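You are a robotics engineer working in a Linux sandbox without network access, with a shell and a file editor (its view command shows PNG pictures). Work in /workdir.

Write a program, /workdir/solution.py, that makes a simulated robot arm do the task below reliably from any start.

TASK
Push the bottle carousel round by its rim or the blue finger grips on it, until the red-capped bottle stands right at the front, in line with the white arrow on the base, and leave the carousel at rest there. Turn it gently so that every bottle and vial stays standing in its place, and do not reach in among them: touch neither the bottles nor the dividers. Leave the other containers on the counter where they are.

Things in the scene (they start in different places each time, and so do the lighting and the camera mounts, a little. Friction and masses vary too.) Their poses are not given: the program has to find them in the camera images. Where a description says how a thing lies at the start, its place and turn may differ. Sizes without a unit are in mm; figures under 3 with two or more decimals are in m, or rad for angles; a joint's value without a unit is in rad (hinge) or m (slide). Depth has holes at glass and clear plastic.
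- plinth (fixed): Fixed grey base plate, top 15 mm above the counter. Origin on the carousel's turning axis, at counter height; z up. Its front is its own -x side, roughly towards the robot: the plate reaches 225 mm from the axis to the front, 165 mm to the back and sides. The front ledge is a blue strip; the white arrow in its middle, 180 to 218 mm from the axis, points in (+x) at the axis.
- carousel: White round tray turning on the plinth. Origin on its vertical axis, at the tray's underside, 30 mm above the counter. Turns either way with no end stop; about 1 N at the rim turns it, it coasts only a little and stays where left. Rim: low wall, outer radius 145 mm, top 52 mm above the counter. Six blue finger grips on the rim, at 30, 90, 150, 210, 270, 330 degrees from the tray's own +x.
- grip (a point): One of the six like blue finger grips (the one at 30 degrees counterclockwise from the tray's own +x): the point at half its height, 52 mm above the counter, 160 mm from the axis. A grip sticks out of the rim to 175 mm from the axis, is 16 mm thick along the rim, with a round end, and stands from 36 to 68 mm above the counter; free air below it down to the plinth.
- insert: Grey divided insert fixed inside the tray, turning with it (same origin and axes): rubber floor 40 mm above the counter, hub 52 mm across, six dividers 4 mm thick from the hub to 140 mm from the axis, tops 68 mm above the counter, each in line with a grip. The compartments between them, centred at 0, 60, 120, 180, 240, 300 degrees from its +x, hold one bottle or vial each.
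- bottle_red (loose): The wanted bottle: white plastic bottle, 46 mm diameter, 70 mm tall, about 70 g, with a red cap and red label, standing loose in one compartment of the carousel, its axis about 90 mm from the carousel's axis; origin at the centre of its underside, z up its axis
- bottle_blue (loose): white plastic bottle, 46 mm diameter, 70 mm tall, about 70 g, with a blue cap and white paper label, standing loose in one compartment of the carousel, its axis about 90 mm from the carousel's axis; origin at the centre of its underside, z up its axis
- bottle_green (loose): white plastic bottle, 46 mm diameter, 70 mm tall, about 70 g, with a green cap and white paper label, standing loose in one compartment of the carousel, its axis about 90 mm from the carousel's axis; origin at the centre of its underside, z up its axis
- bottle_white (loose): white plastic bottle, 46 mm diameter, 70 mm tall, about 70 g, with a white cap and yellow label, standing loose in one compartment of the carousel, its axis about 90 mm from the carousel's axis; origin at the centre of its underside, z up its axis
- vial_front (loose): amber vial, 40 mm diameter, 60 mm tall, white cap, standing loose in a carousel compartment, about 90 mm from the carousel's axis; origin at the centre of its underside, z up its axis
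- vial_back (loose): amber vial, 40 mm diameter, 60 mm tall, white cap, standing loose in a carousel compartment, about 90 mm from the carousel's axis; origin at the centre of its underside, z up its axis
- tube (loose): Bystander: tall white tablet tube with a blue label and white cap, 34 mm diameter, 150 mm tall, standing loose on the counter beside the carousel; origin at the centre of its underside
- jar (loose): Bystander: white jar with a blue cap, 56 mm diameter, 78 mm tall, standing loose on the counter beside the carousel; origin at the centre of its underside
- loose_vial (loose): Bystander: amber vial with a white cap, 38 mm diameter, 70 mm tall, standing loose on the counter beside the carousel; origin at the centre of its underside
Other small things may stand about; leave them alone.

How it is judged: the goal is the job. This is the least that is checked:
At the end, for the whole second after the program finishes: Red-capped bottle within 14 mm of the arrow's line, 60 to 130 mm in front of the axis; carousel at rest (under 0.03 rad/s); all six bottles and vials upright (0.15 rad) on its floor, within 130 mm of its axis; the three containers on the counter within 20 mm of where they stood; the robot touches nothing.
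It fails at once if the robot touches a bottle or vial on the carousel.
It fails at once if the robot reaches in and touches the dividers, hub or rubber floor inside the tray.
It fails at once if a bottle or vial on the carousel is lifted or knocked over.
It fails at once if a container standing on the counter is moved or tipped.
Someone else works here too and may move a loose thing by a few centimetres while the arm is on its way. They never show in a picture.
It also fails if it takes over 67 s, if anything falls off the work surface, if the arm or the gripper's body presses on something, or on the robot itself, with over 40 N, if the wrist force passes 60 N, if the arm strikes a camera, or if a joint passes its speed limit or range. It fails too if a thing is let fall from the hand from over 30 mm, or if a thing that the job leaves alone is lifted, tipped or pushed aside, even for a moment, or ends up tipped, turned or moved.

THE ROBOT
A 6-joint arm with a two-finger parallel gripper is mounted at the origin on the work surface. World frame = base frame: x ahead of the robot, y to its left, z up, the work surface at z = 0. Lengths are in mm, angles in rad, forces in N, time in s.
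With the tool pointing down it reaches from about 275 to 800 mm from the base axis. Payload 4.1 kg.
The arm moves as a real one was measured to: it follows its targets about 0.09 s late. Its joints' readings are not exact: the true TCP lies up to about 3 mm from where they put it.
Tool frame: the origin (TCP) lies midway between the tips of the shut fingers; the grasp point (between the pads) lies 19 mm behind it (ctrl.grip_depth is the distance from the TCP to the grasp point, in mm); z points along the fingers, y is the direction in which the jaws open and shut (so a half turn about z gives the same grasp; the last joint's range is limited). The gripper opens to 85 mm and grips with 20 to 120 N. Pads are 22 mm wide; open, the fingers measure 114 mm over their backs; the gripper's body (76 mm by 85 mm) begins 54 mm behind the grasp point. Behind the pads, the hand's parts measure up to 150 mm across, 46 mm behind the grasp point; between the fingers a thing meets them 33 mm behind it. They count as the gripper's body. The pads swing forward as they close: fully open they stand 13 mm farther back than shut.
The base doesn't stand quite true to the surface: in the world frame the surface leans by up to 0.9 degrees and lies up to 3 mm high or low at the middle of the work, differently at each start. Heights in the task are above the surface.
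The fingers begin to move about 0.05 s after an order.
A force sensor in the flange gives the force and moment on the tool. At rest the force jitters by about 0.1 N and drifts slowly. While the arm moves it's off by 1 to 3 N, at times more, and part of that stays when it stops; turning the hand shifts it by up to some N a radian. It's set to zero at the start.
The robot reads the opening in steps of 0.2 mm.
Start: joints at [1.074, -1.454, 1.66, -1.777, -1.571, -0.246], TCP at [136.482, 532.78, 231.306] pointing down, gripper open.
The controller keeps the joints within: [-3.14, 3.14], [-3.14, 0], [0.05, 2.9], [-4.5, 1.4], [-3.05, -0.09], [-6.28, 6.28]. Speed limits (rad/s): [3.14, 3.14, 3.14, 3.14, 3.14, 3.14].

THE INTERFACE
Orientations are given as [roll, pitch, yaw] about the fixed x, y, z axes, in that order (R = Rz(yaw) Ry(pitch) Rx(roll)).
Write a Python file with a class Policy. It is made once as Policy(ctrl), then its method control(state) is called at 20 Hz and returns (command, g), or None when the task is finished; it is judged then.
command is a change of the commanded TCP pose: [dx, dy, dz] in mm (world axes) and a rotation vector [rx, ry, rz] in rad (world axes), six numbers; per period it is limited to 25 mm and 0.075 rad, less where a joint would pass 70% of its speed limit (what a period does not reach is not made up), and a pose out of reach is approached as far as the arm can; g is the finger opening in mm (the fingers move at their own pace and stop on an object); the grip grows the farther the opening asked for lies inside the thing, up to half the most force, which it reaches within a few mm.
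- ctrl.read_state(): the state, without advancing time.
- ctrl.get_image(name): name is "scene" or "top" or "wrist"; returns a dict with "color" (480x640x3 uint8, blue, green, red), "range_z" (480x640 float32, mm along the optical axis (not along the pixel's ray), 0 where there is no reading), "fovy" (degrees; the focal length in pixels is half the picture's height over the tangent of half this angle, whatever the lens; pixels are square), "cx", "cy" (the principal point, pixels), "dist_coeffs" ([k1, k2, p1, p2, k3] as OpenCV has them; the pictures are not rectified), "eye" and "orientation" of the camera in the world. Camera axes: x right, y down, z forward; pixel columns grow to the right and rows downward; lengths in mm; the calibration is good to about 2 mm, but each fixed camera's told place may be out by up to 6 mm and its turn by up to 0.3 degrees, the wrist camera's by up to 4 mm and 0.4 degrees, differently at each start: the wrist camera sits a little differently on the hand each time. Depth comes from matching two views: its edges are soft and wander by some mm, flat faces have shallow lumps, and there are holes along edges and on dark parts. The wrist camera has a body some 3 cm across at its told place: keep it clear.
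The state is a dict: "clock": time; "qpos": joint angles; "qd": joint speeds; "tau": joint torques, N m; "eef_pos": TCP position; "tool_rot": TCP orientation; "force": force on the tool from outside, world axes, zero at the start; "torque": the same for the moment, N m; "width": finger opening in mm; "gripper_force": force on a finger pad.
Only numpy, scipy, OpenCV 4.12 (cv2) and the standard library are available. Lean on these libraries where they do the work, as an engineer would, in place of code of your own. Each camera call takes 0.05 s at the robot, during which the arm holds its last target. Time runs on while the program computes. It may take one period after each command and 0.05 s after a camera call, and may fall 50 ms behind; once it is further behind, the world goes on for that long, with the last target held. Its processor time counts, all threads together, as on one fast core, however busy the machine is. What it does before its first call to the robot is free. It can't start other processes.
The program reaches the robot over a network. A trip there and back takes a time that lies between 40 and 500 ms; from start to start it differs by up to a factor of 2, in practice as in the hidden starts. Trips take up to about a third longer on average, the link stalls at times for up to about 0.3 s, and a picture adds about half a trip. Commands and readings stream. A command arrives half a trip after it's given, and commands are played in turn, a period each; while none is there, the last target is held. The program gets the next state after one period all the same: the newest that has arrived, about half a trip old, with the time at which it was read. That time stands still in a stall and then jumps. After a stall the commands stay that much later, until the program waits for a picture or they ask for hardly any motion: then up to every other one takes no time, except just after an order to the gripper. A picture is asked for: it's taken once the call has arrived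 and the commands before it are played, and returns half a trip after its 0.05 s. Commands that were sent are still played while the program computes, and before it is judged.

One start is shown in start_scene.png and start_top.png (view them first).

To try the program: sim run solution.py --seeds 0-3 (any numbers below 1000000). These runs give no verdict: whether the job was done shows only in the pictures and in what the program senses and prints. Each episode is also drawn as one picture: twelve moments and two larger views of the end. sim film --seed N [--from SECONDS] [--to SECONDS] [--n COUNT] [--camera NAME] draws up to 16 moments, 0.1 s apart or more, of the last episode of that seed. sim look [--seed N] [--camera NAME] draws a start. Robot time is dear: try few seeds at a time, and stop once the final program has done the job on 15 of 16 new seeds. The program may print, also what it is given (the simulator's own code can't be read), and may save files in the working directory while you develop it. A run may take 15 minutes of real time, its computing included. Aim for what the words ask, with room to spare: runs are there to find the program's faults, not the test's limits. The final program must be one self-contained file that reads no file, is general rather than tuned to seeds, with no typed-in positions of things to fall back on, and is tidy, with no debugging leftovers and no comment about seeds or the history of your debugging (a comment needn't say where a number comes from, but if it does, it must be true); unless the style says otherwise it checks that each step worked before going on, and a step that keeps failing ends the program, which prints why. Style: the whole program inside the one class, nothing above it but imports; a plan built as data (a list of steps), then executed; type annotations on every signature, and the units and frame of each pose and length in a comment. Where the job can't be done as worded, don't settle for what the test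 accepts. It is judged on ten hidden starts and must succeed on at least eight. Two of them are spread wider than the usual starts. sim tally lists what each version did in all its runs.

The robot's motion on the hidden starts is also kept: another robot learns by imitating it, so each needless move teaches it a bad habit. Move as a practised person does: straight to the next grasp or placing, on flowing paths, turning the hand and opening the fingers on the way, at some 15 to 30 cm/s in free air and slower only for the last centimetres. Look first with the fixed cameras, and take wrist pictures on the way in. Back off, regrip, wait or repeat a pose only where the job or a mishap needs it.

View /workdir/start_scene.png

View /workdir/start_top.png

```bash
cd /workdir; ls -la; sim --help; sim run --help; sim look --help; sim film --help; python3 -V; nproc
```

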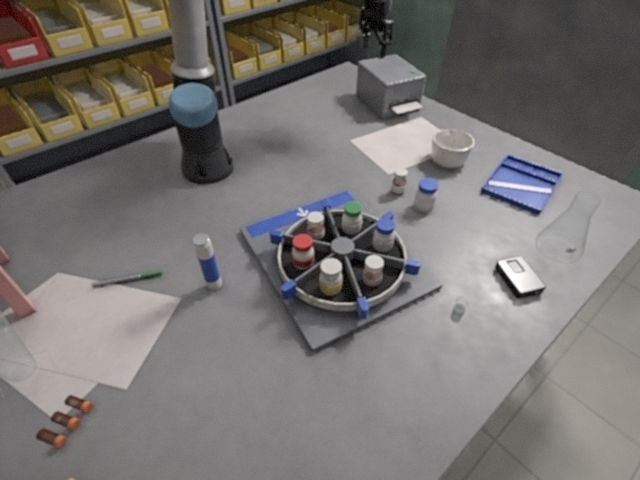

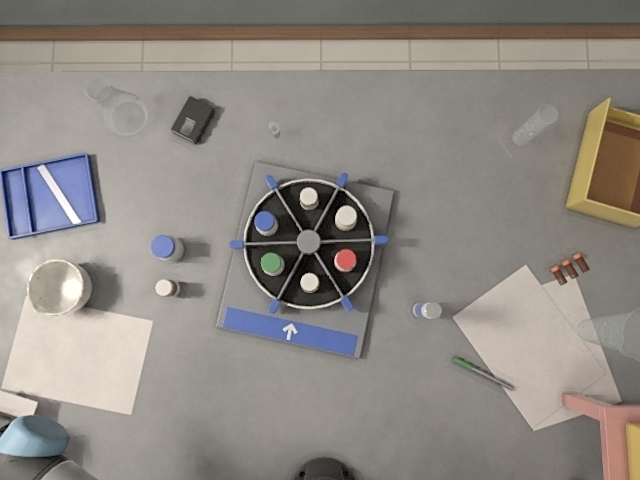

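```text
total 776
drwxr-xr-x  3 agent agent   4096 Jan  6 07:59 .
drwxr-xr-x 23 root  root    4096 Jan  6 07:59 ..
drwxr-xr-x  2 agent agent   4096 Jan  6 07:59 pics
-rw-r--r--  1 agent agent 410064 Jan  1  1970 start_scene.png
-rw-r--r--  1 agent agent 368371 Jan  1  1970 start_top.png
usage: sim [-h] {run,look,film,tally} ...

positional arguments:
  {run,look,film,tally}

options:
  -h, --help            show this help message and exit
usage: sim run [-h] [--seeds SEEDS] [--film] program

positional arguments:
  program

options:
  -h, --help     show this help message and exit
  --seeds SEEDS
  --film
usage: sim look [-h] [--seed SEED] [--camera CAMERA]

options:
  -h, --help       show this help message and exit
  --seed SEED
  --camera CAMERA
usage: sim film [-h] [--seed SEED] [--from START] [--to STOP] [--n N]
                [--camera CAMERA]

options:
  -h, --help       show this help message and exit
  --seed SEED
  --from START
  --to STOP
  --n N
  --camera CAMERA
Python 3.13.15
4
```

```bash
cd /workdir; mkdir -p data; cat > cap.py <<'E'
import numpy as np, pickle, time, os
class Policy:
    def __init__(s, ctrl):
        s.c=ctrl
        d={n:ctrl.get_image(n) for n in ("top","scene","wrist")}
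        d["state"]=ctrl.read_state()
        k=len([f for f in os.listdir("/workdir/data") if f.startswith("cap")])
        pickle.dump(d,open(f"/workdir/data/cap{k}.pkl","wb"))
        print(k,d["state"],ctrl.grip_depth,[a for a in dir(ctrl) if a[0]!='_'])
        for n in ("top","scene","wrist"): print(n,{a:b for a,b in d[n].items() if a not in("color","range_z")})
    def control(s,st): return None
E
sim run cap.py --seeds 0-7; ls data pics; sim tally
```

```text
seed 0: ran (1.93 s)
  peaks (forces smoothed over 0.04 s; joint_speed as a share of its limit): {'wrist_N': 0.02, 'joint_speed': 0.0}
  printed:
    2 {'clock': 0.5833, 'qpos': array([ 1.073892, -1.453488,  1.659984, -1.777296, -1.570776, -0.246108]), 'qd': array([ 9.56530260e-04,  9.54882220e-04, -2.11925105e-03, -4.78424025e-04,
            1.49715032e-03, -7.72225636e-05]), 'tau': array([-4.74367178e-03, -2.82166757e+01, -2.26190147e+01, -2.50292019e+00,
           -1.01737168e-02,  9.06004802e-03]), 'eef_pos': array([136.48309676, 532.78633673, 231.30706518]), 'tool_rot': array([-3.14157383e+00, -8.51476316e-06,  1.32000000e+00]), 'force': array([-0.07703817,  0.13713093, -0.21927482]), 'torque': array([-3.84087588e-05,  6.92350011e-03, -4.90616689e-04]), 'gripper_force': 0.0, 'width': 85.34} 18.700000000000003 ['MotionError', 'get_image', 'grip_depth', 'read_state']
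    top {'fovy': 49.12825438687256, 'cx': 324.7198563336998, 'cy': 241.19238113697963, 'dist_coeffs': array([-0.00085684,  0.        ,  0.        ,  0.        ,  0.        ]), 'eye': array([ 404.29678689,   -4.20543506, 1198.14946042]), 'orientation': array([-3.02925679,  0.00633078, -1.57813593])}
    scene {'fovy': 60.49187943280982, 'cx': 325.7030195172431, 'cy': 244.5537945735361, 'dist_coeffs': array([0.0281198, 0.       , 0.       , 0.       , 0.       ]), 'eye': array([ 978.92560216, -412.62690356,  740.53186882]), 'orientation': array([-2.3969799 , -0.00785171,  0.8280438 ])}
    wrist {'fovy': 50.837662077931576, 'cx': 323.19648829313206, 'cy': 247.0189010693838, 'dist_coeffs': array([0.02411841, 0.        , 0.        , 0.        , 0.        ]), 'eye': array([160.13092389, 594.98439637, 373.90341791]), 'orientation': array([ 2.87439441e+00,  2.65486369e-04, -2.50520955e-01])}
seed 1: ran (1.78 s)
  peaks (forces smoothed over 0.04 s; joint_speed as a share of its limit): {'wrist_N': 0.02, 'joint_speed': 0.0}
  printed:
    1 {'clock': 0.45, 'qpos': array([ 1.07388 , -1.4535  ,  1.659996, -1.777296, -1.570788, -0.246096]), 'qd': array([-0.00211819,  0.00011629,  0.00067493, -0.00020749, -0.00015157,
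            0.00044118]), 'tau': array([-4.14662559e-01, -2.76797647e+01, -2.27014419e+01, -2.52811000e+00,
           -2.10689595e-02,  9.01219718e-03]), 'eef_pos': array([136.48995965, 532.7786825 , 231.30766201]), 'tool_rot': array([-3.14158547e+00, -5.59110393e-06,  1.31997600e+00]), 'force': array([-0.0045981 ,  0.00684953,  0.30452906]), 'torque': array([-0.00094372, -0.0075144 , -0.00134446]), 'gripper_force': 0.0, 'width': 85.34} 18.700000000000003 ['MotionError', 'get_image', 'grip_depth', 'read_state']
    top {'fovy': 49.12825438687256, 'cx': 324.7198563336998, 'cy': 241.19238113697963, 'dist_coeffs': array([-0.00085684,  0.        ,  0.        ,  0.        ,  0.        ]), 'eye': array([ 401.60700853,   17.37192212, 1218.10394215]), 'orientation': array([-3.03206601e+00,  2.08208478e-03, -1.59088268e+00])}
    scene {'fovy': 60.49187943280982, 'cx': 325.7030195172431, 'cy': 244.5537945735361, 'dist_coeffs': array([0.0281198, 0.       , 0.       , 0.       , 0.       ]), 'eye': array([ 990.21361013, -427.26855772,  697.63606073]), 'orientation': array([-2.35155330e+00,  2.03325943e-03,  8.00860331e-01])}
    wrist {'fovy': 50.837662077931576, 'cx': 323.19648829313206, 'cy': 247.0189010693838, 'dist_coeffs': array([0.02411841, 0.        , 0.        , 0.        , 0.        ]), 'eye': array([160.13088438, 594.98441332, 373.9028945 ]), 'orientation': array([ 2.87439460e+00,  2.65525118e-04, -2.50520781e-01])}
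seed 2: ran (1.92 s)
  peaks (forces smoothed over 0.04 s; joint_speed as a share of its limit): {'wrist_N': 0.03, 'joint_speed': 0.0}
  printed:
    3 {'clock': 0.575, 'qpos': array([ 1.073916, -1.4535  ,  1.66002 , -1.777296, -1.570776, -0.246084]), 'qd': array([ 4.24957583e-05, -5.62266929e-04, -8.66953898e-04, -8.68683875e-04,
           -2.25772556e-04, -6.00202169e-04]), 'tau': array([ 8.78517750e-02, -2.83311654e+01, -2.26052432e+01, -2.49875665e+00,
           -7.06921170e-03, -2.85587106e-03]), 'eef_pos': array([136.46384808, 532.77769578, 231.296054  ]), 'tool_rot': array([-3.14156799e+00,  1.47626603e-05,  1.32000000e+00]), 'force': array([-0.07415033,  0.13527613,  0.13047164]), 'torque': array([0.00944588, 0.00922238, 0.01252015]), 'gripper_force': 0.0, 'width': 85.34} 18.700000000000003 ['MotionError', 'get_image', 'grip_depth', 'read_state']
    top {'fovy': 49.12825438687256, 'cx': 324.7198563336998, 'cy': 241.19238113697963, 'dist_coeffs': array([-0.00085684,  0.        ,  0.        ,  0.        ,  0.        ]), 'eye': array([ 394.68664761,   20.61387009, 1221.12089118]), 'orientation': array([-3.02174735, -0.01614788, -1.55631209])}
    scene {'fovy': 60.49187943280982, 'cx': 325.7030195172431, 'cy': 244.5537945735361, 'dist_coeffs': array([0.0281198, 0.       , 0.       , 0.       , 0.       ]), 'eye': array([ 996.11800991, -407.82176762,  723.57363867]), 'orientation': array([-2.39819345,  0.00615439,  0.83825754])}
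    wrist {'fovy': 50.837662077931576, 'cx': 323.19648829313206, 'cy': 247.0189010693838, 'dist_coeffs': array([0.02411841, 0.        , 0.        , 0.        , 0.        ]), 'eye': array([160.13367181, 594.98400226, 373.9036231 ]), 'orientation': array([ 2.87439448e+00,  2.65635663e-04, -2.50520892e-01])}
seed 3: ran (1.82 s)
  peaks (forces smoothed over 0.04 s; joint_speed as a share of its limit): {'wrist_N': 0.02, 'joint_speed': 0.0}
  printed:
    0 {'clock': 0.4833, 'qpos': array([ 1.073916, -1.453512,  1.659984, -1.777296, -1.570776, -0.246096]), 'qd': array([ 9.68306971e-04, -1.83064585e-05, -7.19183016e-04,  3.27338577e-04,
            3.31988590e-04,  2.27884158e-03]), 'tau': array([ 4.70801402e-01, -2.83587965e+01, -2.25989188e+01, -2.49467418e+00,
            8.62328643e-03, -3.04502565e-03]), 'eef_pos': array([136.46952831, 532.78817091, 231.31986712]), 'tool_rot': array([-3.14157968e+00, -3.17914389e-05,  1.32001200e+00]), 'force': array([ 0.04466811, -0.02405647,  0.11477095]), 'torque': array([-0.00521233, -0.00597325, -0.01394005]), 'gripper_force': 0.0, 'width': 85.34} 18.700000000000003 ['MotionError', 'get_image', 'grip_depth', 'read_state']
    top {'fovy': 49.12825438687256, 'cx': 324.7198563336998, 'cy': 241.19238113697963, 'dist_coeffs': array([-0.00085684,  0.        ,  0.        ,  0.        ,  0.        ]), 'eye': array([ 392.76613341,   11.25704182, 1218.64310003]), 'orientation': array([-3.03936278,  0.01204266, -1.54729645])}
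    scene {'fovy': 60.49187943280982, 'cx': 325.7030195172431, 'cy': 244.5537945735361, 'dist_coeffs': array([0.0281198, 0.       , 0.       , 0.       , 0.       ]), 'eye': array([ 986.39670453, -418.86326112,  731.29356038]), 'orientation': array([-2.40591659, -0.00873943,  0.8328607 ])}
    wrist {'fovy': 50.837662077931576, 'cx': 323.19648829313206, 'cy': 247.0189010693838, 'dist_coeffs': array([0.02411841, 0.        , 0.        , 0.        , 0.        ]), 'eye': array([160.13191869, 594.98423477, 373.90283718]), 'orientation': array([ 2.87439434e+00,  2.65482609e-04, -2.50520862e-01])}
seed 4: ran (1.82 s)
  peaks (forces smoothed over 0.04 s; joint_speed as a share of its limit): {'wrist_N': 0.02, 'joint_speed': 0.0}
  printed:
    5 {'clock': 0.4833, 'qpos': array([ 1.073904, -1.453488,  1.659984, -1.777296, -1.570812, -0.246084]), 'qd': array([-0.00124253, -0.00204757,  0.0005073 ,  0.0013342 ,  0.00052365,
            0.00106352]), 'tau': array([-2.93240686e-01, -2.76864974e+01, -2.27028904e+01, -2.51977288e+00,
           -2.37820050e-02,  8.44355303e-03]), 'eef_pos': array([136.48535545, 532.78328265, 231.30706516]), 'tool_rot': array([3.14157656e+00, 2.55569705e-07, 1.31998800e+00]), 'force': array([ 0.09913589, -0.00320392, -0.0208042 ]), 'torque': array([-0.00517596, -0.00279478,  0.00508042]), 'gripper_force': 0.0, 'width': 85.34} 18.700000000000003 ['MotionError', 'get_image', 'grip_depth', 'read_state']
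    top {'fovy': 49.12825438687256, 'cx': 324.7198563336998, 'cy': 241.19238113697963, 'dist_coeffs': array([-0.00085684,  0.        ,  0.        ,  0.        ,  0.        ]), 'eye': array([ 398.31227974,    6.50302363, 1224.17449174]), 'orientation': array([-3.02556038,  0.01181957, -1.55894108])}
    scene {'fovy': 60.49187943280982, 'cx': 325.7030195172431, 'cy': 244.5537945735361, 'dist_coeffs': array([0.0281198, 0.       , 0.       , 0.       , 0.       ]), 'eye': array([1001.25442885, -388.70125834,  728.07442262]), 'orientation': array([-2.36555742,  0.01651256,  0.84573732])}
    wrist {'fovy': 50.837662077931576, 'cx': 323.19648829313206, 'cy': 247.0189010693838, 'dist_coeffs': array([0.02411841, 0.        , 0.        , 0.        , 0.        ]), 'eye': array([160.12983518, 594.98451652, 373.90268117]), 'orientation': array([ 2.87439434e+00,  2.65444893e-04, -2.50520801e-01])}
seed 5: ran (1.81 s)
  peaks (forces smoothed over 0.04 s; joint_speed as a share of its limit): {'wrist_N': 0.02, 'joint_speed': 0.0}
  printed:
    4 {'clock': 0.475, 'qpos': array([ 1.07388 , -1.453512,  1.659996, -1.77732 , -1.570788, -0.246084]), 'qd': array([-0.00020549,  0.00083344, -0.00036182,  0.00034552,  0.00136696,
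            0.00026011]), 'tau': array([-1.03354417e-02, -2.83771901e+01, -2.26002619e+01, -2.48835636e+00,
           -1.75163087e-02,  6.50586959e-03]), 'eef_pos': array([136.49269686, 532.78372987, 231.3164631 ]), 'tool_rot': array([ 3.14159106e+00, -4.05064754e-05,  1.31996400e+00]), 'force': array([ 0.11509343, -0.09398186,  0.07168738]), 'torque': array([-0.00485918, -0.0088642 , -0.01074541]), 'gripper_force': 0.0, 'width': 85.34} 18.700000000000003 ['MotionError', 'get_image', 'grip_depth', 'read_state']
    top {'fovy': 49.12825438687256, 'cx': 324.7198563336998, 'cy': 241.19238113697963, 'dist_coeffs': array([-0.00085684,  0.        ,  0.        ,  0.        ,  0.        ]), 'eye': array([ 396.76856572,   12.65304683, 1206.92302192]), 'orientation': array([-3.03385155, -0.00431326, -1.58695123])}
    scene {'fovy': 60.49187943280982, 'cx': 325.7030195172431, 'cy': 244.5537945735361, 'dist_coeffs': array([0.0281198, 0.       , 0.       , 0.       , 0.       ]), 'eye': array([ 985.25833117, -427.96542815,  720.74641628]), 'orientation': array([-2.38006241, -0.02219461,  0.81851929])}
    wrist {'fovy': 50.837662077931576, 'cx': 323.19648829313206, 'cy': 247.0189010693838, 'dist_coeffs': array([0.02411841, 0.        , 0.        , 0.        , 0.        ]), 'eye': array([160.13382517, 594.98401992, 373.90393469]), 'orientation': array([ 2.87439463e+00,  2.65466854e-04, -2.50520700e-01])}
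seed 6: ran (1.79 s)
  peaks (forces smoothed over 0.04 s; joint_speed as a share of its limit): {'wrist_N': 0.02, 'joint_speed': 0.0}
  printed:
    6 {'clock': 0.4583, 'qpos': array([ 1.07388 , -1.453476,  1.659984, -1.777308, -1.5708  , -0.246084]), 'qd': array([ 4.15593248e-04,  3.93038762e-04, -2.76553384e-06,  1.87556995e-03,
           -1.49074321e-05,  9.08294265e-04]), 'tau': array([-3.57823865e-01, -2.78264379e+01, -2.26849144e+01, -2.51282940e+00,
           -2.39814099e-02, -8.40120933e-04]), 'eef_pos': array([136.49721296, 532.78517539, 231.30186414]), 'tool_rot': array([ 3.14158820e+00, -2.66772403e-06,  1.31996400e+00]), 'force': array([-0.12135219,  0.1392007 , -0.11047605]), 'torque': array([-0.00941943,  0.00886097,  0.00550125]), 'gripper_force': 0.0, 'width': 85.34} 18.700000000000003 ['MotionError', 'get_image', 'grip_depth', 'read_state']
    top {'fovy': 49.12825438687256, 'cx': 324.7198563336998, 'cy': 241.19238113697963, 'dist_coeffs': array([-0.00085684,  0.        ,  0.        ,  0.        ,  0.        ]), 'eye': array([ 4.36556949e+02, -9.46112489e-01,  1.21345855e+03]), 'orientation': array([-3.05585690e+00, -1.30730013e-04, -1.55807814e+00])}
    scene {'fovy': 60.49187943280982, 'cx': 325.7030195172431, 'cy': 244.5537945735361, 'dist_coeffs': array([0.0281198, 0.       , 0.       , 0.       , 0.       ]), 'eye': array([ 988.22546983, -414.14001574,  730.43529803]), 'orientation': array([-2.37771130e+00,  2.22769716e-03,  8.11479229e-01])}
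    wrist {'fovy': 50.837662077931576, 'cx': 323.19648829313206, 'cy': 247.0189010693838, 'dist_coeffs': array([0.02411841, 0.        , 0.        , 0.        , 0.        ]), 'eye': array([160.13094722, 594.98439478, 373.90263947]), 'orientation': array([ 2.87439435e+00,  2.65481372e-04, -2.50520671e-01])}
seed 7: ran (1.88 s)
  peaks (forces smoothed over 0.04 s; joint_speed as a share of its limit): {'wrist_N': 0.02, 'joint_speed': 0.0}
  printed:
    7 {'clock': 0.5333, 'qpos': array([ 1.073928, -1.453488,  1.659984, -1.777308, -1.570788, -0.246108]), 'qd': array([-2.86436386e-04, -9.11624593e-04,  7.56219867e-04, -1.08859075e-03,
            3.45601728e-04,  3.29568879e-05]), 'tau': array([ 2.27136190e-01, -2.84790476e+01, -2.25848894e+01, -2.48995546e+00,
           -3.12904452e-03, -3.31651789e-04]), 'eef_pos': array([136.46836432, 532.79256997, 231.30826517]), 'tool_rot': array([-3.14158840e+00, -1.72296058e-05,  1.32003600e+00]), 'force': array([ 0.0001494 , -0.13833923,  0.07641333]), 'torque': array([-0.00506793, -0.01579118,  0.00739585]), 'gripper_force': 0.0, 'width': 85.34} 18.700000000000003 ['MotionError', 'get_image', 'grip_depth', 'read_state']
    top {'fovy': 49.12825438687256, 'cx': 324.7198563336998, 'cy': 241.19238113697963, 'dist_coeffs': array([-0.00085684,  0.        ,  0.        ,  0.        ,  0.        ]), 'eye': array([ 374.83842435,   -7.68322551, 1200.84206601]), 'orientation': array([-3.0086371 ,  0.02509932, -1.54092489])}
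    scene {'fovy': 60.49187943280982, 'cx': 325.7030195172431, 'cy': 244.5537945735361, 'dist_coeffs': array([0.0281198, 0.       , 0.       , 0.       , 0.       ]), 'eye': array([ 968.03309907, -432.16805967,  701.63358914]), 'orientation': array([-2.37892554,  0.00731605,  0.7831754 ])}
    wrist {'fovy': 50.837662077931576, 'cx': 323.19648829313206, 'cy': 247.0189010693838, 'dist_coeffs': array([0.02411841, 0.        , 0.        , 0.        , 0.        ]), 'eye': array([160.12968066, 594.98455459, 373.90135178]), 'orientation': array([ 2.87439448e+00,  2.65352886e-04, -2.50520849e-01])}
8 run
data:
cap0.pkl
cap1.pkl
cap2.pkl
cap3.pkl
cap4.pkl
cap5.pkl
cap6.pkl
cap7.pkl

pics:
version 1, cap.py: 8 runs, on seeds 0-7; peak wrist force 0 N, highest fall 0 mm, largest shift of a thing to be left alone 0 mm
The program as it stands hasn't run.
```

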